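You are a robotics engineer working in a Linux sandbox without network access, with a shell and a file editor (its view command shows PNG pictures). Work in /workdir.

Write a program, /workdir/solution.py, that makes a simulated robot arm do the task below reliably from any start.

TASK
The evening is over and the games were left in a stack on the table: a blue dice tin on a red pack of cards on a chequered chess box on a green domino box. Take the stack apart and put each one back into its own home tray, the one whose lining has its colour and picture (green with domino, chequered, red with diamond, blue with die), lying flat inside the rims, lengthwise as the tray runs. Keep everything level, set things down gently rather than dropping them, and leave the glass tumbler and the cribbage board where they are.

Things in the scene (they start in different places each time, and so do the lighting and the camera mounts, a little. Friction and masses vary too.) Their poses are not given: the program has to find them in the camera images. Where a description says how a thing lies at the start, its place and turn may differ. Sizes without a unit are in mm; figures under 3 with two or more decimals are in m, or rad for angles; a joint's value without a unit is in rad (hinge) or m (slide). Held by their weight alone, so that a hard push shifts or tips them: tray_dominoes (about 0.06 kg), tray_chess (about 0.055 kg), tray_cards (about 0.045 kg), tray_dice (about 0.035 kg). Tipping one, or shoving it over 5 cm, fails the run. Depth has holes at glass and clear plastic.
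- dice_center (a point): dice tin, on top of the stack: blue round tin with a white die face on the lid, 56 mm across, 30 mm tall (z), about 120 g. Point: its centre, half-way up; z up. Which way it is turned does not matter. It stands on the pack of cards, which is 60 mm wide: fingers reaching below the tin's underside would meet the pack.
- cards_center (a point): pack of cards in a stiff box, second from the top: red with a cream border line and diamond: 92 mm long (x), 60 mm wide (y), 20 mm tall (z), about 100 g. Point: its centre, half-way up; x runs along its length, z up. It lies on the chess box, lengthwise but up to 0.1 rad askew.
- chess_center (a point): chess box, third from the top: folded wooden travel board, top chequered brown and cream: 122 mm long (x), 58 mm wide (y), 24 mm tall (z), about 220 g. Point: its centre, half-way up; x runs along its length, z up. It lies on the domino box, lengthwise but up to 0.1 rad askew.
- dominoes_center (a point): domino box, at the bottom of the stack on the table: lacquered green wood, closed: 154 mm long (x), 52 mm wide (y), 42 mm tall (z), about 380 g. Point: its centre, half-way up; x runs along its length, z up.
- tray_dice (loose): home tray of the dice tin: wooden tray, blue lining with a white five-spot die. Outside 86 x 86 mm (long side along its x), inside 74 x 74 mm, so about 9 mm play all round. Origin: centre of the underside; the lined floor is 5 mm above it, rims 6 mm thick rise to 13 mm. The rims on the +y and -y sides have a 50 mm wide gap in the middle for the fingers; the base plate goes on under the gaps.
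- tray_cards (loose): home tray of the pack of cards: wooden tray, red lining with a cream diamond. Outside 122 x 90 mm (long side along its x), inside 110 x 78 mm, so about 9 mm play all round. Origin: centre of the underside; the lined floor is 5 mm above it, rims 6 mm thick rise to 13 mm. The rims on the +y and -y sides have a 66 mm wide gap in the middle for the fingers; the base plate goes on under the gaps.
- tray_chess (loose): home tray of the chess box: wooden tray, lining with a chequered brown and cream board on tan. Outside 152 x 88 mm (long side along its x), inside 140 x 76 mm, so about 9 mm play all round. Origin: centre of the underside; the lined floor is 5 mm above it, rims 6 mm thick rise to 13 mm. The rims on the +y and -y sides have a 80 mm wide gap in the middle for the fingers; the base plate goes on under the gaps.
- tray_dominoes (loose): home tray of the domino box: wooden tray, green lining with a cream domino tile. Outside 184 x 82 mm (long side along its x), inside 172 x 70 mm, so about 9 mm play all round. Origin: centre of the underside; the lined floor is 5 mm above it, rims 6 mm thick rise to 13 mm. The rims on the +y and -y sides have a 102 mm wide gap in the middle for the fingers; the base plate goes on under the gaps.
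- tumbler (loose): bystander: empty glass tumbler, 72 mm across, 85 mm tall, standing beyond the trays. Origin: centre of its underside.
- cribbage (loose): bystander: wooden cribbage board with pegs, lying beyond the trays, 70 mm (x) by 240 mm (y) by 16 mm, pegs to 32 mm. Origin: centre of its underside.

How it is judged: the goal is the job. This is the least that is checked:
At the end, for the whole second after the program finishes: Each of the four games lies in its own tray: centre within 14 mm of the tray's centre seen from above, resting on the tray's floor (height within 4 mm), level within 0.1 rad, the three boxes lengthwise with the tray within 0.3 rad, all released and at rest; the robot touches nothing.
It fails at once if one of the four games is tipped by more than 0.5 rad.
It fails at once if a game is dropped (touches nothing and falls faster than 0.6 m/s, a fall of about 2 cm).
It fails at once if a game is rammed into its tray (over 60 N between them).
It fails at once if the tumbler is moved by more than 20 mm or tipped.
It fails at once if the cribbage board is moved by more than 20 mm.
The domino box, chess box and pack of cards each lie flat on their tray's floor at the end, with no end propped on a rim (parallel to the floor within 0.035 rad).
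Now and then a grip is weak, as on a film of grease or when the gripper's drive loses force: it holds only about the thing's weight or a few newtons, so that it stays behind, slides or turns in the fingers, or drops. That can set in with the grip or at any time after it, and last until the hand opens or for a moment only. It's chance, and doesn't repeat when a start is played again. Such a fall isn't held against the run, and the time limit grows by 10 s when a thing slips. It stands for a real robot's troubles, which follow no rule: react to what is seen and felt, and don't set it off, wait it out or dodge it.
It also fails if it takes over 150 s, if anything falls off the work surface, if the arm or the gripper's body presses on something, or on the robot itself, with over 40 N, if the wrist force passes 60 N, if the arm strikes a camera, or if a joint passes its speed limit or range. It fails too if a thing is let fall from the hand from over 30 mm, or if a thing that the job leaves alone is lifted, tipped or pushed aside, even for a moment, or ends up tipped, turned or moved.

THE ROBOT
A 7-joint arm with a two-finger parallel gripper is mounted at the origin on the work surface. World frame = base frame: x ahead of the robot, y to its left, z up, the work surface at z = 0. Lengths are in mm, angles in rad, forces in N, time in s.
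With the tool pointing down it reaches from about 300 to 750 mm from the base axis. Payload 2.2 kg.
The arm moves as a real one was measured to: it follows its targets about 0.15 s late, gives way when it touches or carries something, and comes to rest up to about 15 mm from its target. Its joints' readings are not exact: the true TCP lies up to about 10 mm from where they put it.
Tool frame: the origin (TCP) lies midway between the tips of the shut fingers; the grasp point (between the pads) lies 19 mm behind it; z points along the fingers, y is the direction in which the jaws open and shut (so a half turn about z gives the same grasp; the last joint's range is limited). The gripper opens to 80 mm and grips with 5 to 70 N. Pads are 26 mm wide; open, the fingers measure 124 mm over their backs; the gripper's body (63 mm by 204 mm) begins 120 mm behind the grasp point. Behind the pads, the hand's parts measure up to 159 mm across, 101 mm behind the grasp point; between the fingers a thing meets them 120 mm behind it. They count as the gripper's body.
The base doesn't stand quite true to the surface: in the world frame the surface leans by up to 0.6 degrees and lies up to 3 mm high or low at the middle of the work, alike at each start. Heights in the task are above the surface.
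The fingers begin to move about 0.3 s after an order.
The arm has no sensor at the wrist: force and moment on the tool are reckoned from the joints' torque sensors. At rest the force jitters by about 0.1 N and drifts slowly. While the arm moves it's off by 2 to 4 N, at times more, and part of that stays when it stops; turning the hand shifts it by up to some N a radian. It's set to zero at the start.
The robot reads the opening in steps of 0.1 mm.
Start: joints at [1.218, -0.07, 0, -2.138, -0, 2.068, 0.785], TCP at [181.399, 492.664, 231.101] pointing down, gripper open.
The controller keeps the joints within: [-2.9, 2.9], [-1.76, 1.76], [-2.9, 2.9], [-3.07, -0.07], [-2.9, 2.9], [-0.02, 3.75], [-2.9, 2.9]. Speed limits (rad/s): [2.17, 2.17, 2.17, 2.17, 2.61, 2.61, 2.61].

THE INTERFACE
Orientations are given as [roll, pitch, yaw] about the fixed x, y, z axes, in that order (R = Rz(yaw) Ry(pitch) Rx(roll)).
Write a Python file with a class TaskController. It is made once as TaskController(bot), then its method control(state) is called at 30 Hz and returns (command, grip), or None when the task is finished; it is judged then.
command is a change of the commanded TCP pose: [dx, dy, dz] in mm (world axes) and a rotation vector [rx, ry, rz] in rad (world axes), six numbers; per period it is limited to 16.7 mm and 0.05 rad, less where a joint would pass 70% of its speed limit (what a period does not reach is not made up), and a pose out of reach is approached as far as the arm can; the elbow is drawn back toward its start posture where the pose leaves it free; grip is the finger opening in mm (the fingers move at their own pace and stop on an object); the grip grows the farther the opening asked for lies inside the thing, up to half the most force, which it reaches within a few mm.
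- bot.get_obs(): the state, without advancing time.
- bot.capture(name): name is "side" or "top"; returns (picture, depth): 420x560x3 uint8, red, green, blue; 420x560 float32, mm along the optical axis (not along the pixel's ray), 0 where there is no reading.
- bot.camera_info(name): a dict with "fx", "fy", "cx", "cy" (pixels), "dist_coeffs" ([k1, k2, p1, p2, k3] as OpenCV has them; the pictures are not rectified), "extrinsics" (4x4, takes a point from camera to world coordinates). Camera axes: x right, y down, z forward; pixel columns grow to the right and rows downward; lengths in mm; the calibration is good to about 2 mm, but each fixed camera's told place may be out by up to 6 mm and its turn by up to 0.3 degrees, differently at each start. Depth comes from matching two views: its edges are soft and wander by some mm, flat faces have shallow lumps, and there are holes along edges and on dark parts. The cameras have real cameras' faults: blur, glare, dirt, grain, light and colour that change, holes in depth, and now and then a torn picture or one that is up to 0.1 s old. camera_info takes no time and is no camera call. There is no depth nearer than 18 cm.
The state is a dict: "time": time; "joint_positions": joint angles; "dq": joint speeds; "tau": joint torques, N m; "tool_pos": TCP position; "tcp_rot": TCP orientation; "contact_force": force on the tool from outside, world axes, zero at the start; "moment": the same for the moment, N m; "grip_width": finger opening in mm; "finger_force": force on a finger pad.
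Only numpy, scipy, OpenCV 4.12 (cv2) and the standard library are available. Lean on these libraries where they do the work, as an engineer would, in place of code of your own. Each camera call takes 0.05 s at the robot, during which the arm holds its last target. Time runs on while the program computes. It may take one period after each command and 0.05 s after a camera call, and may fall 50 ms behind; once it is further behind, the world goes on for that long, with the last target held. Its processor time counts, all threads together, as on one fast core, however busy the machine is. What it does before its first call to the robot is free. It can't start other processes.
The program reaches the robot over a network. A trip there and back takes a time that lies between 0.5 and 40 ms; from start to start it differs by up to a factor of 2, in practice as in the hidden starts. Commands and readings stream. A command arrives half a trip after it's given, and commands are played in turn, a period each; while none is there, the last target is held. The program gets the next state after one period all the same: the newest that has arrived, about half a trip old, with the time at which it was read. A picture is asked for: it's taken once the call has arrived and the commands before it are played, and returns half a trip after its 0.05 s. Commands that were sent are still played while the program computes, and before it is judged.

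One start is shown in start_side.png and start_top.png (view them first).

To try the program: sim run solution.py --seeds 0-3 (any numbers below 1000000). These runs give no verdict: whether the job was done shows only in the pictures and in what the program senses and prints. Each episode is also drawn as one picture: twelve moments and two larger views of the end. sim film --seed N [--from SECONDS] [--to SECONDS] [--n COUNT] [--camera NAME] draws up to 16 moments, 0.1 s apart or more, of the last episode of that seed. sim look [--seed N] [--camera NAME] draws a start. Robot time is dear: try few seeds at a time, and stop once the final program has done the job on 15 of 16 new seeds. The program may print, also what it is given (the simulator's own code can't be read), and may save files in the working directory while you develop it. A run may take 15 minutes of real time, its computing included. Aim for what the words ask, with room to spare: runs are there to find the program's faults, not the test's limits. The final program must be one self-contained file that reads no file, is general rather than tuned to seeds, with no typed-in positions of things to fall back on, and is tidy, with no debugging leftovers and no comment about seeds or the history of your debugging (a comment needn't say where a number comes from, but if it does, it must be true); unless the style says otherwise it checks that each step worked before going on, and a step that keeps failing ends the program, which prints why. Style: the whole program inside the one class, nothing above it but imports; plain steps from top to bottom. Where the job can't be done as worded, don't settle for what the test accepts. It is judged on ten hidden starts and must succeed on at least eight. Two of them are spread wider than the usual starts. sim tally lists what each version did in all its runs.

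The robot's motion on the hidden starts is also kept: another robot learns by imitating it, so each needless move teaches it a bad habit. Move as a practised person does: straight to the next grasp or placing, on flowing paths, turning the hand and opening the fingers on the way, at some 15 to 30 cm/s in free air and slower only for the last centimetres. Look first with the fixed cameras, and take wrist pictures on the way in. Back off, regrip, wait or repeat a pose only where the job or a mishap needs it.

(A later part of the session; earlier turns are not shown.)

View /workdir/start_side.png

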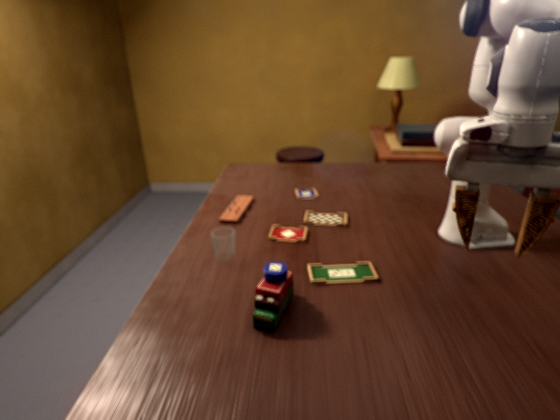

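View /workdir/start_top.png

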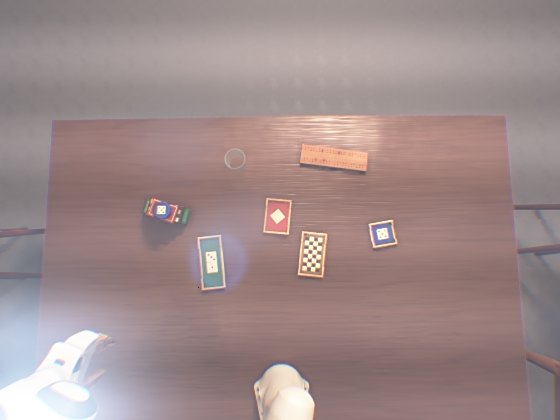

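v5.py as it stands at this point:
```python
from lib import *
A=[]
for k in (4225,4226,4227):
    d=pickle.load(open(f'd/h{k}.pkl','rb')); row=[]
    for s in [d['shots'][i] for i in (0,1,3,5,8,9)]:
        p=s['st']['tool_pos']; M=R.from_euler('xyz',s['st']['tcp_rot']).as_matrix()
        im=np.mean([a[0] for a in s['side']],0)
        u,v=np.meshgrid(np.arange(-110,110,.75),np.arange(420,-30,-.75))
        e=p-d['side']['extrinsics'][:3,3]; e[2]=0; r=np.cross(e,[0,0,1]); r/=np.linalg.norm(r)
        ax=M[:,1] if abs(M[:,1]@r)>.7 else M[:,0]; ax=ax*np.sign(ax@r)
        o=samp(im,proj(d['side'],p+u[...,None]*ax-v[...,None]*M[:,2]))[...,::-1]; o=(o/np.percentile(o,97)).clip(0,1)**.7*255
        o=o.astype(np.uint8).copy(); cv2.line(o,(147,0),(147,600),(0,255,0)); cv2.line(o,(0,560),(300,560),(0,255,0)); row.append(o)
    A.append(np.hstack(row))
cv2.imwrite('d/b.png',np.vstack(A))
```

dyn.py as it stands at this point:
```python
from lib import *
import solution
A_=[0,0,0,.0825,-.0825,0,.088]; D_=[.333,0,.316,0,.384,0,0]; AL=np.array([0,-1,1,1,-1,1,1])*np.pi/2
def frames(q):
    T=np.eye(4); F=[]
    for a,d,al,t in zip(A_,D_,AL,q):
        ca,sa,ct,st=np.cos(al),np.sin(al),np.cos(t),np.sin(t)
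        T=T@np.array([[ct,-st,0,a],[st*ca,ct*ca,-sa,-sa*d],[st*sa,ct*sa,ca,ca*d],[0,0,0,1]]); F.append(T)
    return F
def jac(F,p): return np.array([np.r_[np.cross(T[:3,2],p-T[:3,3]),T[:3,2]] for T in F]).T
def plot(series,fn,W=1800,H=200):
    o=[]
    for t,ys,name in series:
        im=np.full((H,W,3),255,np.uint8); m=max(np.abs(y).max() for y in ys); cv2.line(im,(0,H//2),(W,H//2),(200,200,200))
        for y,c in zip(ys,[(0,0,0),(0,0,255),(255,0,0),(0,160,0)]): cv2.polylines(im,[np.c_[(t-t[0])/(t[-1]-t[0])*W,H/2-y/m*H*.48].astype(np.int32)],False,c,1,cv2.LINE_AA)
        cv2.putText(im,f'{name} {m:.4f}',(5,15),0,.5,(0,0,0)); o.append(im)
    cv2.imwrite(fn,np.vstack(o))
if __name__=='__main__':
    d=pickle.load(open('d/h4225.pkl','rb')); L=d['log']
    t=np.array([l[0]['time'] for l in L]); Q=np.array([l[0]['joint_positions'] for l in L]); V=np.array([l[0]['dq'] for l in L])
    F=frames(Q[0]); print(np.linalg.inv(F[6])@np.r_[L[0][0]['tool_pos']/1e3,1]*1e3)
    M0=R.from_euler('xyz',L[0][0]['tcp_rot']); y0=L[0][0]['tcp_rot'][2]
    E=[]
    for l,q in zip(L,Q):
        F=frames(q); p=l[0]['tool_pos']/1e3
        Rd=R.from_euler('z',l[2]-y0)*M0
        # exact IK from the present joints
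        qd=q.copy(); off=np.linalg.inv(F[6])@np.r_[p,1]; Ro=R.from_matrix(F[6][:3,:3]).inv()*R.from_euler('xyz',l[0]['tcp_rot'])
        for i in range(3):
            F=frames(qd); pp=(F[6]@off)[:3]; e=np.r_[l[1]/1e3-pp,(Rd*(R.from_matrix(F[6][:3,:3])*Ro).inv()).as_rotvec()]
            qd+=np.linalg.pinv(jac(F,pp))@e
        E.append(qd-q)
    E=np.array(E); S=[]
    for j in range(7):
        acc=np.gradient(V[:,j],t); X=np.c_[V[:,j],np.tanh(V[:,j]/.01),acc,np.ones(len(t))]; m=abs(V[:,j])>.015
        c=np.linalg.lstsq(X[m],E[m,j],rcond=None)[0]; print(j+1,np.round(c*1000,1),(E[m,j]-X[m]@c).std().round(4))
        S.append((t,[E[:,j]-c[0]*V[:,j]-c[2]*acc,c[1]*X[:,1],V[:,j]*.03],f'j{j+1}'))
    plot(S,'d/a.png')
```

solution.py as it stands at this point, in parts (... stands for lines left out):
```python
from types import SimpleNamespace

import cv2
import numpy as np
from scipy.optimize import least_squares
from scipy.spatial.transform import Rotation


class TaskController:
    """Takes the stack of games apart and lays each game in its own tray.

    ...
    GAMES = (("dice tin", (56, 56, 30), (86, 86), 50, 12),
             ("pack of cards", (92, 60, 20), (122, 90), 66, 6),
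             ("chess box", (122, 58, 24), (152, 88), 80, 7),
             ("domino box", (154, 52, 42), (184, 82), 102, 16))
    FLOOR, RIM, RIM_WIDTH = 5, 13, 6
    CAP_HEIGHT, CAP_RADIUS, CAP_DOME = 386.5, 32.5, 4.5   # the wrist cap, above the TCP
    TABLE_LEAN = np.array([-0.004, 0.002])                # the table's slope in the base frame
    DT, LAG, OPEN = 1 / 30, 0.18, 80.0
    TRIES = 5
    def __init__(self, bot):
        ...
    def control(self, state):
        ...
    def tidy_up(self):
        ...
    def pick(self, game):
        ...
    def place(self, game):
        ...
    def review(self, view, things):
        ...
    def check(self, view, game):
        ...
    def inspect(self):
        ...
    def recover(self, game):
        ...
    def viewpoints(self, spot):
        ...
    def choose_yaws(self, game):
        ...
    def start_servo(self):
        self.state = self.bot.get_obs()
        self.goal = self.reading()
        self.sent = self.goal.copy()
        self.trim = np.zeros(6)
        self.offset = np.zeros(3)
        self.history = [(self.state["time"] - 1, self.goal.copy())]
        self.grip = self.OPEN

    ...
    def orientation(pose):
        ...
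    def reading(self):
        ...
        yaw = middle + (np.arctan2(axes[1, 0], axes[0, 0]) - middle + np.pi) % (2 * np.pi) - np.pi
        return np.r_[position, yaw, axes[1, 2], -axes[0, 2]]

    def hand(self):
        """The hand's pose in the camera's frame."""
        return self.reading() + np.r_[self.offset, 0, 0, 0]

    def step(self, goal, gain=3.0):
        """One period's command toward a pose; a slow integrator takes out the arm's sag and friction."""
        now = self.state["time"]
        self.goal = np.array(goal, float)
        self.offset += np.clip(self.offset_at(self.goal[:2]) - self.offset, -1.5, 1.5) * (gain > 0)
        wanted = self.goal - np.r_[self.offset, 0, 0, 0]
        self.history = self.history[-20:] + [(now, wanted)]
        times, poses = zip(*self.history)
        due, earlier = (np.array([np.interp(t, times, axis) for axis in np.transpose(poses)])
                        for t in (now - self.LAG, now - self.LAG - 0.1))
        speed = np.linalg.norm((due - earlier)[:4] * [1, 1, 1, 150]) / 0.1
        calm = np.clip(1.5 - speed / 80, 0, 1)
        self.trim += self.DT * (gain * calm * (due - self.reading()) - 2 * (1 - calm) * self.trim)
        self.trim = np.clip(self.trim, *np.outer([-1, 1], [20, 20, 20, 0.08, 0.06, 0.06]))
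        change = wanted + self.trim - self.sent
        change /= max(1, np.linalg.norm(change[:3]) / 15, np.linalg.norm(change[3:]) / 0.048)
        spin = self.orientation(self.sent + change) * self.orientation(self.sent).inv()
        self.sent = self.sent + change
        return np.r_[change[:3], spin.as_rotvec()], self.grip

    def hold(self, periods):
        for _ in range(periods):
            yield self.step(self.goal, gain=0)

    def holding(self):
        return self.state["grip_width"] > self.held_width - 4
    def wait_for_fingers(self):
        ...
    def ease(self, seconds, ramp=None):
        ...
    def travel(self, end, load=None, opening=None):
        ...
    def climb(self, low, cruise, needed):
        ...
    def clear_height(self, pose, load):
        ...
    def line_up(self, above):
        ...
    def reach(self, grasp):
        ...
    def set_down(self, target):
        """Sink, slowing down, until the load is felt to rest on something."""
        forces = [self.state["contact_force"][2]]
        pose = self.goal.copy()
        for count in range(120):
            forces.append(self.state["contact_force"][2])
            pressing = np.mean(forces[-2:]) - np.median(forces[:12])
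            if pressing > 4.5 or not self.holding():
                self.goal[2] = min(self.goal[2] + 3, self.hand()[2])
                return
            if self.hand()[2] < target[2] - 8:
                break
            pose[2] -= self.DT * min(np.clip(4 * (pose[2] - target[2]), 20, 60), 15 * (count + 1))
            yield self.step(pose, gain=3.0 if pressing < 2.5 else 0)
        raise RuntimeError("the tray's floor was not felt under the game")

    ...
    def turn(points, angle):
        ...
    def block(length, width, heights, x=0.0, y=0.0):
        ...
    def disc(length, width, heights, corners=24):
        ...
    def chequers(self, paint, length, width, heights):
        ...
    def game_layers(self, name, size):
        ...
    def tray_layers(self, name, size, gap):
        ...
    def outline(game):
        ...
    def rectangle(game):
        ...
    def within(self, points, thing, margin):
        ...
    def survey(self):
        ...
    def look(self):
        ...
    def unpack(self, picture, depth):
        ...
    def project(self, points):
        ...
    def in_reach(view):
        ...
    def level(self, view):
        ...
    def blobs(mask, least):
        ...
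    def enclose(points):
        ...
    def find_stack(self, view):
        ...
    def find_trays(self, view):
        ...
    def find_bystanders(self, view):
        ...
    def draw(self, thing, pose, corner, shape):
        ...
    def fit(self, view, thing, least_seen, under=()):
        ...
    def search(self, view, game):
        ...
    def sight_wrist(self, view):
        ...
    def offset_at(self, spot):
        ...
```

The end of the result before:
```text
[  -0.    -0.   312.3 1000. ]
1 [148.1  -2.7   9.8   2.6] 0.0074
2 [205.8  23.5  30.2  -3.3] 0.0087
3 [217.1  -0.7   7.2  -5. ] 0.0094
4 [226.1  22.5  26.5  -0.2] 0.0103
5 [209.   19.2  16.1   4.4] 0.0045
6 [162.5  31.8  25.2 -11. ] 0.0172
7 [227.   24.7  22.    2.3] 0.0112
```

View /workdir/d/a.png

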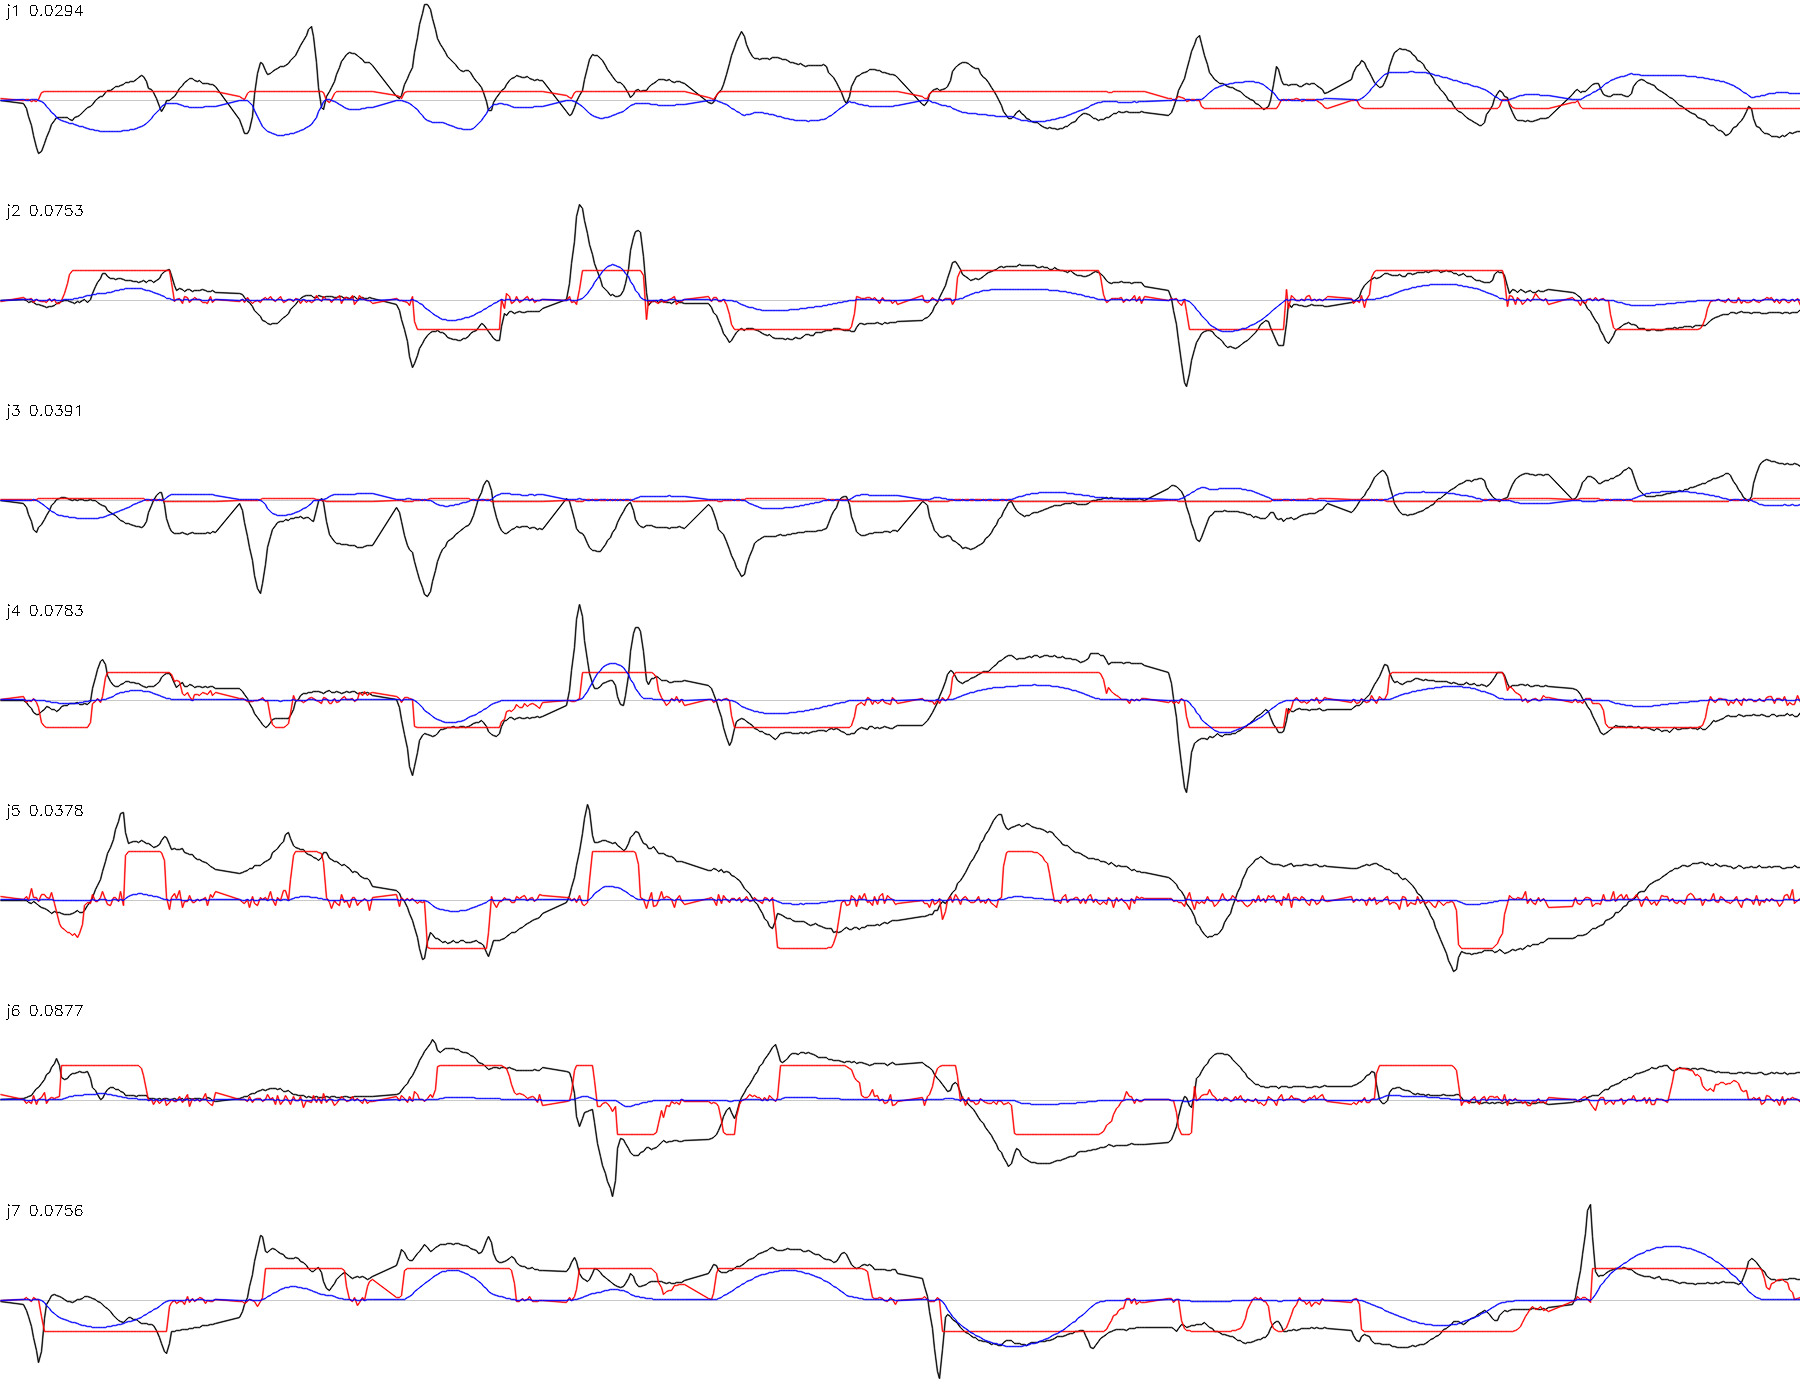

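```bash
cd /workdir; which gcc g++ cc; cat > dyn2.py <<'E'
from dyn import *
MS=[4.97,.647,3.23,3.59,1.23,1.67,.736+.9]
CM=np.array([[.004,.002,-.048],[-.003,-.029,.003],[.028,.039,-.067],[-.053,.104,.027],[-.012,.041,-.038],[.06,-.014,-.01],[.005,0,.12]])
IN=[.01,.015,.025,.025,.025,.004,.008]
def mass(F):
    M=np.zeros((7,7))
    for i in range(7):
        J=jac(F,F[i][:3,:3]@CM[i]+F[i][:3,3]); J[:,i+1:]=0
        M+=MS[i]*J[:3].T@J[:3]+IN[i]*J[3:].T@J[3:]
    return M
def tcp(F): return F[6][:3,3]+F[6][:3,2]*.3123
def data(k):
    d=pickle.load(open(f'd/h{k}.pkl','rb')); L=d['log']
    t=np.array([l[0]['time'] for l in L]); Q=np.array([l[0]['joint_positions'] for l in L]); V=np.array([l[0]['dq'] for l in L])
    M0=R.from_euler('xyz',L[0][0]['tcp_rot']); y0=L[0][0]['tcp_rot'][2]; Ro=R.from_matrix(frames(Q[0])[6][:3,:3]).inv()*M0
    QD=[]
    for l,q in zip(L,Q):
        Rd=R.from_euler('z',l[2]-y0)*M0; qd=q.copy()
        for i in range(3):
            F=frames(qd); e=np.r_[l[1]/1e3-tcp(F),(Rd*(R.from_matrix(F[6][:3,:3])*Ro).inv()).as_rotvec()]; qd+=np.linalg.pinv(jac(F,tcp(F)))@e
        QD.append(qd)
    return t,Q,V,np.array(QD)
if __name__=='__main__':
    t,Q,V,QD=data(4225); A=np.gradient(V,t,axis=0)
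    FF=[frames(q) for q in Q]; J=np.array([jac(F,F[6][:3,3]+F[6][:3,2]*.107) for F in FF]); M=np.array([mass(F) for F in FF])
    N=np.array([np.linalg.svd(j)[2][-1] for j in J])
    good=np.r_[0,np.diff(t)]<.05; good=np.convolve(~good,np.ones(7),'same')==0
    Kq=np.array([40,30,50,25,35,25,10.]); Kqd=np.array([4,6,5,5,3,2,1.])
    def tor(x):
        E=np.array([np.interp(t-x[0],t,QD[:,j]) for j in range(7)]).T-Q
        kx=np.repeat(x[1:3],3); kd=np.repeat(x[3:5],3)
        return Kq*E-Kqd*V*x[5]+np.einsum('nij,ni->nj',J,kx*np.einsum('nij,nj->ni',J,E)-kd*np.einsum('nij,nj->ni',J,V))-np.einsum('nij,nj->ni',M,A)-x[6]*A
    m=(abs(V)>.015)&good[:,None]; m[:,[0,2]]=False
    def res(x): return (tor(x)-x[7:14]*np.sign(V)-x[14:21]*V)[m]
    for x0 in ([.05,750,15,37,2,1,.1],[.05,400,15,37,2,1,.1]):
        for free in (0,1):
            x=np.r_[x0,np.ones(7)*.5,np.zeros(7)]; fr=np.ones(21,bool); fr[1:6]=free
            def rr(z): y=x.copy(); y[fr]=z; return res(y)
            r=least_squares(rr,x[fr],loss='soft_l1',f_scale=.1); x[fr]=r.x; print(x,r.fun.std(),np.median(abs(r.fun)))
    T=tor(x); plot([(t,[T[:,j]*good,x[7+j]*np.tanh(V[:,j]/.01)+x[14+j]*V[:,j]],f'j{j+1}') for j in range(7)],'d/a.png')
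E
python3 dyn2.py
```

View /workdir/d/a.png

```text
[  0.11 750.    15.    37.     2.     1.     0.09  -6.11   0.64  -2.81   0.71   1.01   0.98   0.49  -6.49   1.68  -0.01   0.9   -0.53  -0.75   0.09] 0.46956958972388946 0.14055404439566282
[   0.12  357.34   -1.19   11.93    0.18  108.88    0.01    0.5     0.77    0.5     0.63    0.63    0.62    0.16   -0.   -648.11    0.   -539.04 -321.94 -216.13 -107.94] 0.2138035722398649 0.10511826361604903
[  0.1  400.    15.    37.     2.     1.     0.14   0.63   1.04   7.03   0.53   1.07   1.09   0.54 -10.94  -0.58   0.03  -0.6   -0.3   -0.1    0.48] 0.3770404395445551 0.23000700824228415
[  0.12 357.34  -1.19  11.93   0.18 -27.86   0.01   0.5    0.77   0.5    0.63   0.63   0.62   0.16   0.   172.33   0.   144.66  88.28  57.35  28.8 ] 0.21380363586812162 0.10511765464006118
which: no gcc in (/usr/local/sbin:/usr/local/bin:/usr/sbin:/usr/bin:/sbin:/bin)
which: no g++ in (/usr/local/sbin:/usr/local/bin:/usr/sbin:/usr/bin:/sbin:/bin)
which: no cc in (/usr/local/sbin:/usr/local/bin:/usr/sbin:/usr/bin:/sbin:/bin)
```

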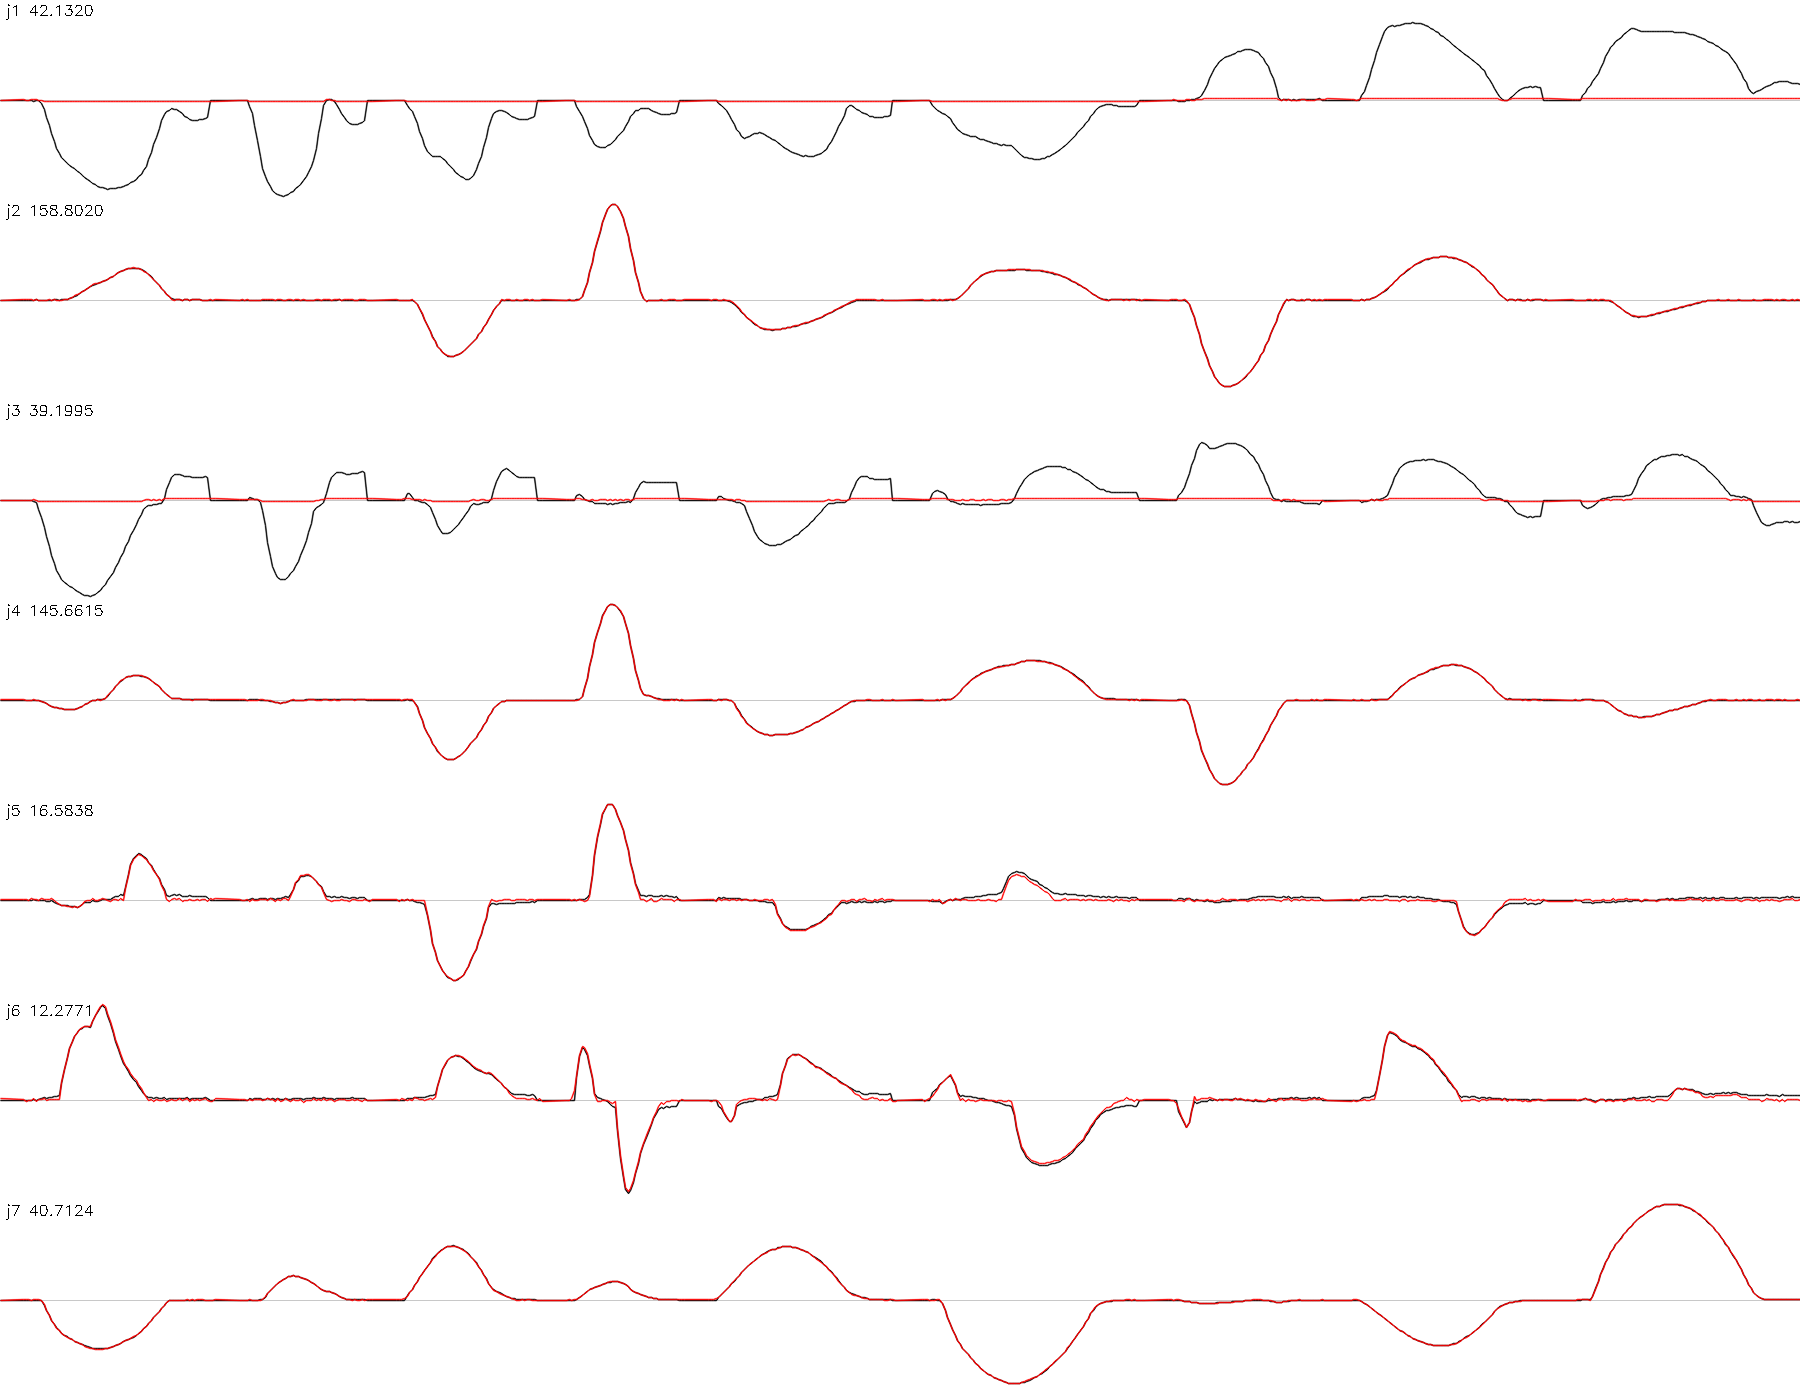

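```bash
cd /workdir; cat > dyn3.py <<'E'
from dyn2 import *
RO=R.from_euler('z',-np.pi/4)
def ik_step(qd,p,Rd,q0,k):
    for i in range(2):
        F=frames(qd); J=jac(F,tcp(F)); e=np.r_[p-tcp(F),(Rd*(R.from_matrix(F[6][:3,:3])*RO).inv()).as_rotvec()]; Ji=np.linalg.pinv(J)
        qd=qd+Ji@e+(i==0)*k*(np.eye(7)-Ji@J)@(q0-qd)
    return qd
def JM(q):
    F=frames(q); return jac(F,F[6][:3,3]+F[6][:3,2]*.107),mass(F),jac(F,tcp(F))
def unpack(X):
    Y=np.exp(X); return dict(Kq=Y[:,0:7],Kd=Y[:,7:14],f=Y[:,14:21],kx=np.repeat(Y[:,21:23],3,1),kd=np.repeat(Y[:,23:25],3,1),arm=Y[:,[25,25,25,25,26,26,26]],delay=Y[:,27],ms=Y[:,28],vs=Y[:,29])
def mats(P,J,M):
    I=np.eye(7)
    return P['Kq'][:,None]*I+np.einsum('ij,bi,ik->bjk',J,P['kx'],J),P['Kd'][:,None]*I+np.einsum('ij,bi,ik->bjk',J,P['kd'],J),M*P['ms'][:,None,None]+P['arm'][:,None]*I
def adv(P,q,v,qd,Kp,Kd,M,dt):
    rhs=(M@v[...,None])[...,0]+dt*(Kp@(qd-q)[...,None])[...,0]; w=v
    for i in range(3):
        c=P['f']/np.sqrt(w*w+P['vs'][:,None]**2)
        w=np.linalg.solve(M+dt*(Kd+c[:,None]*np.eye(7)),rhs[...,None])[...,0]
    return q+dt*w,w
if __name__=='__main__':
    d=pickle.load(open('d/h4225.pkl','rb')); L=d['log']
    t=np.array([l[0]['time'] for l in L]); Q=np.array([l[0]['joint_positions'] for l in L]); t[0]=t[1]-1/30
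    M0=R.from_euler('xyz',L[0][0]['tcp_rot']); y0=L[0][0]['tcp_rot'][2]; print((R.from_matrix(frames(Q[0])[6][:3,:3]).inv()*M0).as_rotvec())
    best=None
    for k in (.01,.02,.03,.04,.05,.07,.1):
        qd=Q[0].copy(); QD=[]
        for l in L: qd=ik_step(qd,l[1]/1e3,R.from_euler('z',l[2]-y0)*M0,Q[0],k); QD.append(qd)
        QD=np.array(QD); e=(QD[:-6,2]-Q[6:,2]).std(); print(k,e)
        if best is None or e<best[0]: best=(e,k,QD)
    _,k,QD=best; PRE=[JM(q) for q in Q]
    def sim(X):
        P=unpack(X); B=len(X); q=np.tile(Q[0],(B,1)); v=0*q; out=[]
        for i in range(len(t)-1):
            Kp,Kd,M=mats(P,*PRE[i][:2]); n=int(round((t[i+1]-t[i])*120)); dt=(t[i+1]-t[i])/max(n,1)
            for s in range(n):
                tt=t[i]+(s+.5)*dt-P['delay']; a=np.clip(np.searchsorted(t,tt)-1,0,len(t)-1); u=np.clip((tt-t[a])*30,0,1)[:,None]
                q,v=adv(P,q,v,QD[np.maximum(a-1,0)]*(1-u)+QD[a]*u,Kp,Kd,M,dt)
            out.append((q-Q[i+1])@PRE[i+1][2].T*[1e3,1e3,1e3,200,200,100])
        return np.stack(out,1)
    x0=np.log([40,30,50,25,35,25,10, 4,6,5,5,3,2,1, .6,.8,.6,.8,.8,.8,.4, 400,15,37,2,.15,.1,.04,1,.004]); x=x0.copy(); lam=3
    for it in range(14):
        E=sim(np.vstack([x,x+.02*np.eye(30)])).reshape(31,-1); Jx=(E[1:]-E[0]).T/.02
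        H=Jx.T@Jx+30*np.eye(30); g=Jx.T@E[0]+30*(x-x0)
        C=np.array([x-np.linalg.solve(H+l*np.eye(30),g) for l in (1,30,300,3e3,3e4)]); c=(sim(C)**2).sum((1,2))+30*((C-x0)**2).sum(1); x=C[np.nanargmin(c)]
        print(E[0].reshape(-1,6).std(0))
    print({a:b.round(3).tolist() for a,b in unpack(x[None]).items()}); pickle.dump((x,k),open('d/model.pkl','wb'))
E
OMP_NUM_THREADS=1 python3 dyn3.py
```

```text
[ 0.   -0.   -0.79]
0.01 0.22669922337065834
0.02 0.23722585078160033
0.03 0.2425034184122954
0.04 0.24528040159705541
0.05 0.2468981732590727
0.07 0.24866980587501958
0.1 0.24999121517243159
[ 6.62  4.18 17.9   6.21  6.42  3.14]
[ 4.52  3.26 16.8   4.6   4.41  1.48]
[ 3.51  3.54 15.94  3.76  3.69  0.9 ]
[ 3.92  3.89 15.06  3.51  3.37  0.98]
[ 3.47  3.98 14.75  3.17  3.49  1.01]
[ 3.3   4.01 14.6   3.02  3.69  1.03]
[ 3.29  4.03 14.53  2.97  3.72  1.03]
[ 3.5   4.06 14.43  2.99  3.37  0.94]
[ 3.27  4.15 14.25  3.02  3.62  0.93]
[ 3.38  4.15 14.25  3.01  3.39  0.94]
[ 3.34  4.15 14.25  2.99  3.43  0.94]
[ 3.32  4.14 14.26  3.01  3.34  0.9 ]
[ 3.32  4.16 14.26  3.    3.36  0.9 ]
[ 3.32  4.17 14.26  3.    3.37  0.9 ]
{'Kq': [[32.269, 3.287, 51.774, 45.237, 63.433, 0.523, 35.751]], 'Kd': [[2.247, 2.422, 8.812, 5.77, 10.359, 1.939, 4.401]], 'f': [[2.725, 6.876, 0.202, 0.199, 1.341, 0.389, 0.719]], 'kx': [[1222.704, 1222.704, 1222.704, 0.235, 0.235, 0.235]], 'kd': [[128.407, 128.407, 128.407, 1.707, 1.707, 1.707]], 'arm': [[0.059, 0.059, 0.059, 0.059, 0.224, 0.224, 0.224]], 'delay': [0.041], 'ms': [0.1], 'vs': [0.003]}
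```

```bash
cd /workdir; sed -i 's/@(q0-qd)/@((q0-qd)*[0,0,1,0,0,0,0])/; s/(.01,.02,.03,.04,.05,.07,.1)/(.01,.02,.03,.04,.05,.07,.1,.15,.2)/' dyn3.py; OMP_NUM_THREADS=1 python3 dyn3.py
```

```text
[ 0.   -0.   -0.79]
0.01 0.07593344919914671
0.02 0.014588827292808337
0.03 0.0296330747232383
0.04 0.0560484844290021
0.05 0.0742270797450618
0.07 0.09700637074731726
0.1 0.11540214396406506
0.15 0.13043810227786354
0.2 0.13815172626461808
[1.7  1.49 0.79 1.05 1.38 2.75]
[0.93 1.2  0.56 0.87 0.81 0.34]
[0.64 0.67 0.47 0.48 0.58 0.43]
[0.47 0.59 0.45 0.46 0.44 0.2 ]
[0.47 0.58 0.44 0.46 0.44 0.21]
[0.47 0.58 0.44 0.46 0.44 0.21]
[0.47 0.58 0.45 0.46 0.44 0.21]
[0.47 0.58 0.45 0.46 0.44 0.21]
[0.47 0.58 0.45 0.46 0.44 0.21]
[0.47 0.58 0.45 0.46 0.44 0.21]
[0.47 0.58 0.45 0.46 0.44 0.21]
[0.47 0.58 0.45 0.46 0.44 0.21]
[0.47 0.58 0.45 0.46 0.44 0.21]
[0.47 0.58 0.45 0.46 0.44 0.21]
{'Kq': [[39.573, 17.42, 19.085, 21.067, 39.216, 27.219, 10.205]], 'Kd': [[5.63, 4.704, 4.584, 5.646, 4.816, 1.467, 1.007]], 'f': [[1.458, 1.012, 0.448, 0.897, 0.644, 0.948, 0.353]], 'kx': [[735.57, 735.57, 735.57, 8.077, 8.077, 8.077]], 'kd': [[43.05, 43.05, 43.05, 1.377, 1.377, 1.377]], 'arm': [[0.134, 0.134, 0.134, 0.134, 0.078, 0.078, 0.078]], 'delay': [0.078], 'ms': [1.092], 'vs': [0.001]}
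```

```bash
cd /workdir; python3 - <<'E'
s=open('solution.py').read()
a=s.index('    def step(self'); b=s.index('    def hold(self')
s=s[:a]+'''    def jacobian(self):
        """How the flange moves (m, rad) with each joint."""
        frame, frames = np.eye(4), []
        for (a, d, twist), angle in zip(self.LINKS, self.state["joint_positions"]):
            c, s = np.cos(angle), np.sin(angle)
            ct, st = np.cos(twist * np.pi / 2), np.sin(twist * np.pi / 2)
            frame = frame @ [[c, -s, 0, a], [s * ct, c * ct, -st, -st * d], [s * st, c * st, ct, ct * d], [0, 0, 0, 1]]
            frames.append(frame)
        axes, origins = np.array(frames)[:, :3, 2], np.array(frames)[:, :3, 3]
        return np.vstack([np.cross(axes, origins[-1] - origins).T, axes.T])

    def give(self, velocity):
        """How far the arm falls short of its target through joint friction and the load's weight."""
        flange = self.jacobian()
        tool = flange[[0, 1, 2, 5, 3, 4]] * np.c_[[1000, 1000, 1000, 1, 1, 1]]
        tool[:2] += np.array([-flange[4], flange[3]]) * self.TOOL_LENGTH
        inverse = np.linalg.pinv(tool)
        elbow = np.eye(7)[2] * -0.6 * self.state["joint_positions"][2]
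        speeds = inverse @ (velocity - tool @ elbow) + elbow
        torques = self.P[0] * self.FRICTION * np.tanh(speeds / self.P[1]) + flange[2] * self.weight
        stiffness = np.diag(self.JOINT_STIFFNESS) + flange.T * self.FLANGE_STIFFNESS @ flange
        return tool @ np.linalg.solve(stiffness, torques)

    def step(self, goal, correct=True):
        """One period's command: the goal, plus what the arm will give way, plus what it is seen to lack."""
        P = self.P
        now = self.state["time"]
        self.goal = np.array(goal, float)
        if correct:
            self.offset += np.clip(self.offset_at(self.goal[:2]) - self.offset, -1, 1)
        wanted = self.goal - np.r_[self.offset, 0, 0, 0]
        self.history = self.history[-20:] + [(now, wanted)]
        past = interp1d(*zip(*self.history), axis=0)
        due, recent, earlier = past([now - P[2], now - 0.1, now - 0.2])
        velocity = (wanted - earlier) / 0.2
        braking = (wanted - 2 * recent + earlier) / 0.1 ** 2
        if correct:
            error = (due - self.reading()) * [1, 1, 1, 1, P[7], P[7]]
            calm = np.clip(1.5 - np.linalg.norm(velocity[:4] * [1, 1, 1, 150]) / P[8], 0, 1)
            self.trim += self.DT * (P[3] * calm * error - 2 * (1 - calm) * self.trim)
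            self.trim = np.clip(self.trim, *np.outer([-1, 1], [12, 12, 12, 0.06, 0.04, 0.04]))
            self.lead += P[6] * (self.give(velocity) + P[4] * braking + P[5] * calm * error - self.lead)
        change = wanted + self.lead + self.trim - self.sent
        change /= max(1, np.linalg.norm(change[:3]) / 15, np.linalg.norm(change[3:]) / 0.048)
        spin = self.orientation(self.sent + change) * self.orientation(self.sent).inv()
        self.sent = self.sent + change
        return np.r_[change[:3], spin.as_rotvec()], self.grip

'''+s[b:]
s=s.replace("gain=0)","correct=False)").replace("gain=3.0 if pressing < 2.5 else 0","correct=pressing < 2.5")
s=s.replace("        self.trim = np.zeros(6)\n","        self.trim, self.lead, self.weight = np.zeros(6), np.zeros(6), 0.0\n")
s=s.replace("from scipy.optimize","from scipy.interpolate import interp1d\nfrom scipy.optimize")
s=s.replace("    TRIES = 5\n","""    TRIES = 5
    P = [1, .02, .18, 2.5, .003, .3, .5, 1, 80]

    # The arm: its links (a, d in m, twist in quarter turns), and its servo as fitted to recorded moves.
    LINKS = ((0, 0.333, 0), (0, 0, -1), (0, 0.316, 1), (0.0825, 0, 1), (-0.0825, 0.384, -1), (0, 0, 1), (0.088, 0.107, 1))
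    TOOL_LENGTH = 205.3
    FRICTION = np.array([1.46, 1.01, 0.45, 0.9, 0.64, 0.95, 0.35])
    JOINT_STIFFNESS = np.array([39.6, 17.4, 19.1, 21.1, 39.2, 27.2, 10.2])
    FLANGE_STIFFNESS = np.array([736, 736, 736, 8.1, 8.1, 8.1])
""")
open('solution.py','w').write(s)
E
cat > plant.py <<'E'
from dyn3 import *
import solution,sys
from types import SimpleNamespace as N
X,KN=pickle.load(open('d/model.pkl','rb')); PP=unpack(X[None])
Q0=np.array([1.218,-.067,0,-2.138,0,2.068,.785])
class Plant:
    def __init__(s): s.q=Q0[None].copy(); s.v=0*s.q; s.qd=Q0.copy(); s.t=0; s.T=[-1,0]; s.QD=[Q0,Q0]; F=frames(Q0); s.p=tcp(F); s.R=R.from_matrix(F[6][:3,:3])*RO; s.w=0; s.floor=-1
    def camera_info(s,n): return None
    def get_obs(s):
        F=frames(s.q[0]); p=tcp(F)*1e3
        return dict(time=s.t,joint_positions=s.q[0].copy(),tool_pos=p,tcp_rot=(R.from_matrix(F[6][:3,:3])*RO).as_euler('xyz'),grip_width=60,finger_force=30,contact_force=np.array([0,0,10.*(p[2]<s.floor)]))
    def tick(s,c=None):
        if c is not None:
            s.p=s.p+c[:3]/1e3; s.R=R.from_rotvec(c[3:])*s.R; s.qd=ik_step(s.qd,s.p,s.R,Q0,KN)
        s.T=s.T[-8:]+[s.t+1/30]; s.QD=s.QD[-8:]+[s.qd]; J,M,Jt=JM(s.q[0]); Kp,Kd,M=mats(PP,J,M); dq=np.linalg.solve(Kp[0],-Jt[2]*s.w); A=np.array(s.QD)
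        for i in range(4):
            tt=s.t+(i+.5)/120-PP['delay'][0]; qd=np.array([np.interp(tt,s.T,A[:,j]) for j in range(7)])
            s.q,s.v=adv(PP,s.q,s.v,qd+dq,Kp,Kd,M,1/120)
        s.t+=1/30
SC=[((472,-215,1.44),[(589,-348,-.06),(522,477,-.23),(509,36,-.35),(532,284,.16)]),((575,93,1.8),[(404,-180,-.16),(553,333,0),(418,-330,0),(415,192,-.08)]),((450,330,.5),[(500,-387,.06),(523,-102,-.08),(667,183,0),(400,-255,-.2)])]
def episode(P,sc,trace=False):
    b=Plant(); out=[]; tr=[]
    class C(solution.TaskController):
        def survey(s):
            base=116; s.bystanders=[]
            for g,t in zip(s.games,sc[1]): base-=g.size[2]; g.base=base; g.pose=np.array(sc[0]); g.tray.pose=np.array(t)
        def look(s):
            b.tick(); b.tick(); s.state=b.get_obs()
        def sight_wrist(s,v): s.sightings.append((s.reading()[:2],np.array([-4,3,1.]))); return True
        def review(s,v,t):
            for g in s.games:
                if g.status=='placed': g.status='home'
        def holding(s): return True
        def wait_for_fingers(s):
            s.state['grip_width']=80
            yield from s.hold(14); s.state['grip_width']=80
        def pick(s,g):
            b.floor=-1; s.ph=('pick',g,g.pose,g.base+g.size[2]+2,g.base+g.tips); s.mx=0; yield from super().pick(g); s.done()
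            b.w=s.weight={56:1.2,92:1,122:2.2,154:3.7}[g.size[0]]; return True
        def place(s,g):
            b.floor=5+g.tips-1; s.ph=('place',g,g.tray.pose,5+g.tips+9,None); s.mx=0; yield from super().place(g); s.done(); b.w=s.weight=0; return True
        def done(s):
            e=s.hand()-s.goal; out.append([s.mx,np.hypot(*e[:2]),e[2]*(s.ph[0]=='pick'),e[3]*100,np.hypot(*e[4:])*100])
    c=C(b); c.P=P if P is not None else c.P
    import io,contextlib
    with contextlib.redirect_stdout(io.StringIO()):
      while (r:=c.control(b.get_obs())) is not None:
        h=c.hand(); d=np.hypot(*(h[:2]-c.ph[2][:2]))
        if d<30 and h[2]<c.ph[3]: c.mx=max(c.mx,d)
        tr.append(np.r_[b.t,h,c.goal,r[0]]); b.tick(r[0])
    if len(out)<8: out+=[[20]*5]*(8-len(out))
    return np.array(out),b.t,np.array(tr)
def cost(P):
    r=[episode(P,sc) for sc in SC]; o=np.vstack([a[0] for a in r]); t=np.mean([a[1] for a in r]); rms=np.sqrt((o**2).mean(0))
    return (rms**2)@[1,.5,1.5,.7,.5]+.5*t,rms,abs(o).max(0),t
if __name__=='__main__':
    from multiprocessing import Pool
    Ps=[[0,.02,.18,3,0,0,.5,1,80],[1,.02,.18,2.5,0,0,.5,1,80],[1,.02,.18,2.5,.003,.3,.5,1,80],[1,.02,.16,2.5,.005,.6,.5,1,80],[0,.02,.18,3,.003,.8,.7,1,80],[1,.01,.15,2,.003,.3,.5,.3,80],[1,.02,.15,4,.003,1,.7,.3,80],[.7,.02,.15,3,.003,.5,.7,0,150]]
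    for P,r in zip(Ps,Pool(4).map(cost,Ps)): print(P,*r)
E
export OMP_NUM_THREADS=1; time python3 plant.py
```

```text
multiprocessing.pool.RemoteTraceback: 
"""
Traceback (most recent call last):
  File "/workdir/plant.py", line 54, in cost
    r=[episode(P,sc) for sc in SC]; o=np.vstack([a[0] for a in r]); t=np.mean([a[1] for a in r]); rms=np.sqrt((o**2).mean(0))
       ~~~~~~~^^^^^^
  File "/workdir/plant.py", line 47, in episode
    while (r:=c.control(b.get_obs())) is not None:
              ~~~~~~~~~^^^^^^^^^^^^^
  File "/workdir/solution.py", line 53, in control
    return next(self.steps, None)
  File "/workdir/solution.py", line 71, in tidy_up
    done = (yield from self.pick(game)) and (yield from self.place(game))
            ^^^^^^^^^^^^^^^^^^^^^^^^^^
  File "/workdir/plant.py", line 38, in pick
    b.floor=-1; s.ph=('pick',g,g.pose,g.base+g.size[2]+2,g.base+g.tips); s.mx=0; yield from super().pick(g); s.done()
                                                                                 ^^^^^^^^^^^^^^^^^^^^^^^^^^
  File "/workdir/solution.py", line 84, in pick
    yield from self.travel(above, opening=self.OPEN)
  File "/workdir/solution.py", line 297, in travel
    needed = np.array([self.clear_height(pose, load) for pose in path], float)
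                       ~~~~~~~~~~~~~~~~~^^^^^^^^^^^^
  File "/workdir/solution.py", line 325, in clear_height
    tops = [top for shape, top in things if cv2.rotatedRectangleIntersection(swept, shape)[0]]
                                            ~~~~~~~~~~~~~~~~~~~~~~~~~~~~~~~~^^^^^^^^^^^^^^
cv2.error: OpenCV(4.12.0) :-1: error: (-5:Bad argument) in function 'rotatedRectangleIntersection'
> Overload resolution failed:
>  - Can't parse ''rect2' center point'. Sequence item with index 0 has a wrong type
>  - Can't parse ''rect2' center point'. Sequence item with index 0 has a wrong type

"""

The above exception was the direct cause of the following exception:

Traceback (most recent call last):
  File "/workdir/plant.py", line 59, in <module>
    for P,r in zip(Ps,Pool(4).map(cost,Ps)): print(P,*r)
                      ~~~~~~~~~~~^^^^^^^^^
cv2.error: OpenCV(4.12.0) :-1: error: (-5:Bad argument) in function 'rotatedRectangleIntersection'
> Overload resolution failed:
>  - Can't parse ''rect2' center point'. Sequence item with index 0 has a wrong type
>  - Can't parse ''rect2' center point'. Sequence item with index 0 has a wrong type


real	0m17.933s
user	1m1.115s
sys	0m0.209s
```

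```bash
cd /workdir; sed -i 's/np.array(sc\[0\])/np.array(sc[0],float)/; s/g.tray.pose=np.array(t)/g.tray.pose=np.array(t,float)/' plant.py; export OMP_NUM_THREADS=1; time python3 plant.py
```

```text
[0, 0.02, 0.18, 3, 0, 0, 0.5, 1, 80] 59.384500445142244 [5.62 1.95 2.43 0.97 1.14] [9.59 3.07 6.27 2.02 2.31] 31.377777777778466
[1, 0.02, 0.18, 2.5, 0, 0, 0.5, 1, 80] 49.41210702534261 [4.35 1.15 2.98 0.65 0.38] [8.61 1.76 5.06 1.24 0.73] 32.21111111111177
[1, 0.02, 0.18, 2.5, 0.003, 0.3, 0.5, 1, 80] 35.8128951605263 [3.49 1.07 2.13 0.63 0.34] [6.48 1.66 4.24 1.38 0.55] 31.85555555555622
[1, 0.02, 0.16, 2.5, 0.005, 0.6, 0.5, 1, 80] 30.95052076977163 [2.87 1.27 2.   0.47 0.37] [5.13 2.46 3.95 0.87 0.65] 31.43333333333401
[0, 0.02, 0.18, 3, 0.003, 0.8, 0.7, 1, 80] 47.18500968368926 [4.47 1.49 2.61 0.4  0.35] [7.96 2.55 5.57 1.26 0.72] 31.444444444445136
[1, 0.01, 0.15, 2, 0.003, 0.3, 0.5, 0.3, 80] 34.80349010791763 [2.56 1.08 2.78 0.56 0.35] [5.65 2.08 5.31 1.2  0.76] 31.577777777778447
[1, 0.02, 0.15, 4, 0.003, 1, 0.7, 0.3, 80] 98.36079993376443 [7.06 5.13 3.54 0.71 1.01] [11.4   8.75  8.14  1.53  1.78] 31.377777777778466
[0.7, 0.02, 0.15, 3, 0.003, 0.5, 0.7, 0, 150] 55.52585459218821 [4.97 2.91 2.6  0.55 0.68] [6.73 6.33 5.6  1.26 1.49] 31.988888888889562

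real	0m34.232s
user	1m47.232s
sys	0m0.142s
```

```bash
cd /workdir; sed -i 's/P\[4\] \* braking/np.array([P[4], P[4], P[9], P[10], 0, 0]) * braking/; s/P = \[1, .02, .18, 2.5, .003, .3, .5, 1, 80\]/P = [1, .02, .18, 2.5, .003, .3, .5, 1, 80, .003, .003, 2]/; s/- 2 \* (1 - calm)/- P[11] * (1 - calm)/' solution.py; cat > es.py <<'E'
from plant import *
from multiprocessing import Pool
np.set_printoptions(precision=4)
m=np.log([1,.015,.165,2,.005,.4,.5,.7,80,.005,.003,1.5]); sg=np.array([.15,.5,.1,.4,.5,.5,.3,.5,.5,.6,.6,.7]); rng=np.random.default_rng(0); pool=Pool(4)
for it in range(12):
    Z=rng.normal(size=(8,12)); Z=np.vstack([Z,-Z]); Xs=m+sg*Z; Xs[:,6]=np.minimum(Xs[:,6],0); r=pool.map(cost,list(np.exp(Xs))); o=np.argsort([a[0] for a in r])
    w=np.log(6.5)-np.log(np.arange(1,7)); w/=w.sum(); sg=np.sqrt(.75*sg**2+.25*w@(Xs[o[:6]]-m)**2); m=w@Xs[o[:6]]
    print(np.exp(m),*r[o[0]],flush=True)
print(cost(np.exp(m)))
E
export OMP_NUM_THREADS=1; time python3 es.py
```

```text
[ 1.1165  0.0127  0.1707  1.258   0.0045  0.3965  0.4813  0.8929 87.6214  0.0057  0.0025  0.9565] 23.906504812593674 [2.2738 1.5848 0.8912 0.3416 0.5306] [3.5546 3.5152 2.5835 1.0238 1.0323] 32.133333333334
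[ 1.082   0.0114  0.1764  1.2482  0.0039  0.2789  0.6808  0.5444 77.9123  0.0061  0.003   1.4023] 21.382936149781948 [1.4804 0.8433 1.3351 0.2836 0.3495] [4.2902 2.0097 3.2801 0.7292 0.6903] 32.08888888888953
[  1.0274   0.0127   0.182    0.8346   0.0044   0.3278   0.7362   0.496  111.4876   0.0067   0.0045   1.5031] 20.01525034284057 [1.4969 1.0411 0.6162 0.5299 0.3488] [3.88   1.9361 1.851  1.1368 0.6162] 32.81111111111173
[  1.105    0.0134   0.1875   0.5212   0.0045   0.3124   0.7563   0.3558 123.6558   0.0069   0.0047   1.2773] 19.11452992996488 [1.1168 0.9341 0.7361 0.401  0.5058] [1.9184 1.5073 2.3032 0.8757 0.8505] 32.75555555555618
[ 1.0572  0.0104  0.1897  0.4228  0.0049  0.2947  0.7752  0.3367 91.0524  0.0064  0.0045  1.1319] 19.35419846383357 [1.2381 0.7373 1.025  0.2169 0.3386] [2.1303 1.2613 2.6338 0.4757 0.6974] 31.766666666667334
[ 1.0458  0.0118  0.191   0.4328  0.0044  0.417   0.8154  0.3321 55.3015  0.0075  0.0043  0.537 ] 18.06771230028666 [1.2133 0.7597 0.4213 0.274  0.3633] [1.9857 1.2538 1.2417 0.5908 0.7854] 31.844444444445106
[ 1.063   0.0114  0.195   0.4512  0.0053  0.307   0.7788  0.3384 40.3124  0.007   0.0035  0.4532] 18.433410244106625 [1.1113 0.7697 0.8089 0.1548 0.3612] [1.7764 1.2103 2.2482 0.3389 0.6829] 31.67777777777845
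[ 1.024   0.0097  0.1896  0.4014  0.0048  0.2585  0.825   0.2222 22.3869  0.0091  0.0038  0.5771] 18.030686157795092 [1.2056 0.769  0.4658 0.1774 0.3515] [2.0361 1.6383 1.0915 0.5395 0.6406] 31.74444444444511
[ 1.0481  0.0094  0.1905  0.3898  0.0059  0.2348  0.8071  0.1903 17.2453  0.0089  0.0037  0.5768] 18.113526732972197 [1.3039 0.8047 0.4189 0.266  0.3917] [2.2143 1.5245 1.1762 0.6676 0.6682] 31.400000000000688
[ 1.0535  0.0091  0.1885  0.4154  0.0059  0.2182  0.8002  0.1894 18.2604  0.0085  0.0036  0.5976] 18.04745257165577 [1.2031 0.9571 0.5263 0.207  0.4261] [1.755  1.7369 1.732  0.4456 0.6602] 31.211111111111805
[ 1.064   0.0083  0.1896  0.4     0.0057  0.217   0.8195  0.1697 17.8154  0.0085  0.0034  0.6259] 17.96564714251955 [1.2081 0.9158 0.4968 0.1531 0.4351] [2.0183 1.7389 1.5758 0.3692 0.6591] 31.211111111111805
[ 1.0495  0.0086  0.2014  0.4826  0.0052  0.2367  0.8635  0.1706 22.4697  0.0087  0.0037  0.6583] 17.751815354328805 [1.0258 0.8843 0.4982 0.1872 0.4605] [1.7209 1.4194 1.3163 0.4367 0.6632] 31.611111111111786
(np.float64(17.74093072693978), array([1.1105, 0.81  , 0.4609, 0.1674, 0.4009]), array([1.8321, 1.4857, 1.3974, 0.4316, 0.641 ]), np.float64(31.522222222222904))

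real	10m54.130s
user	40m18.823s
sys	0m0.312s
```

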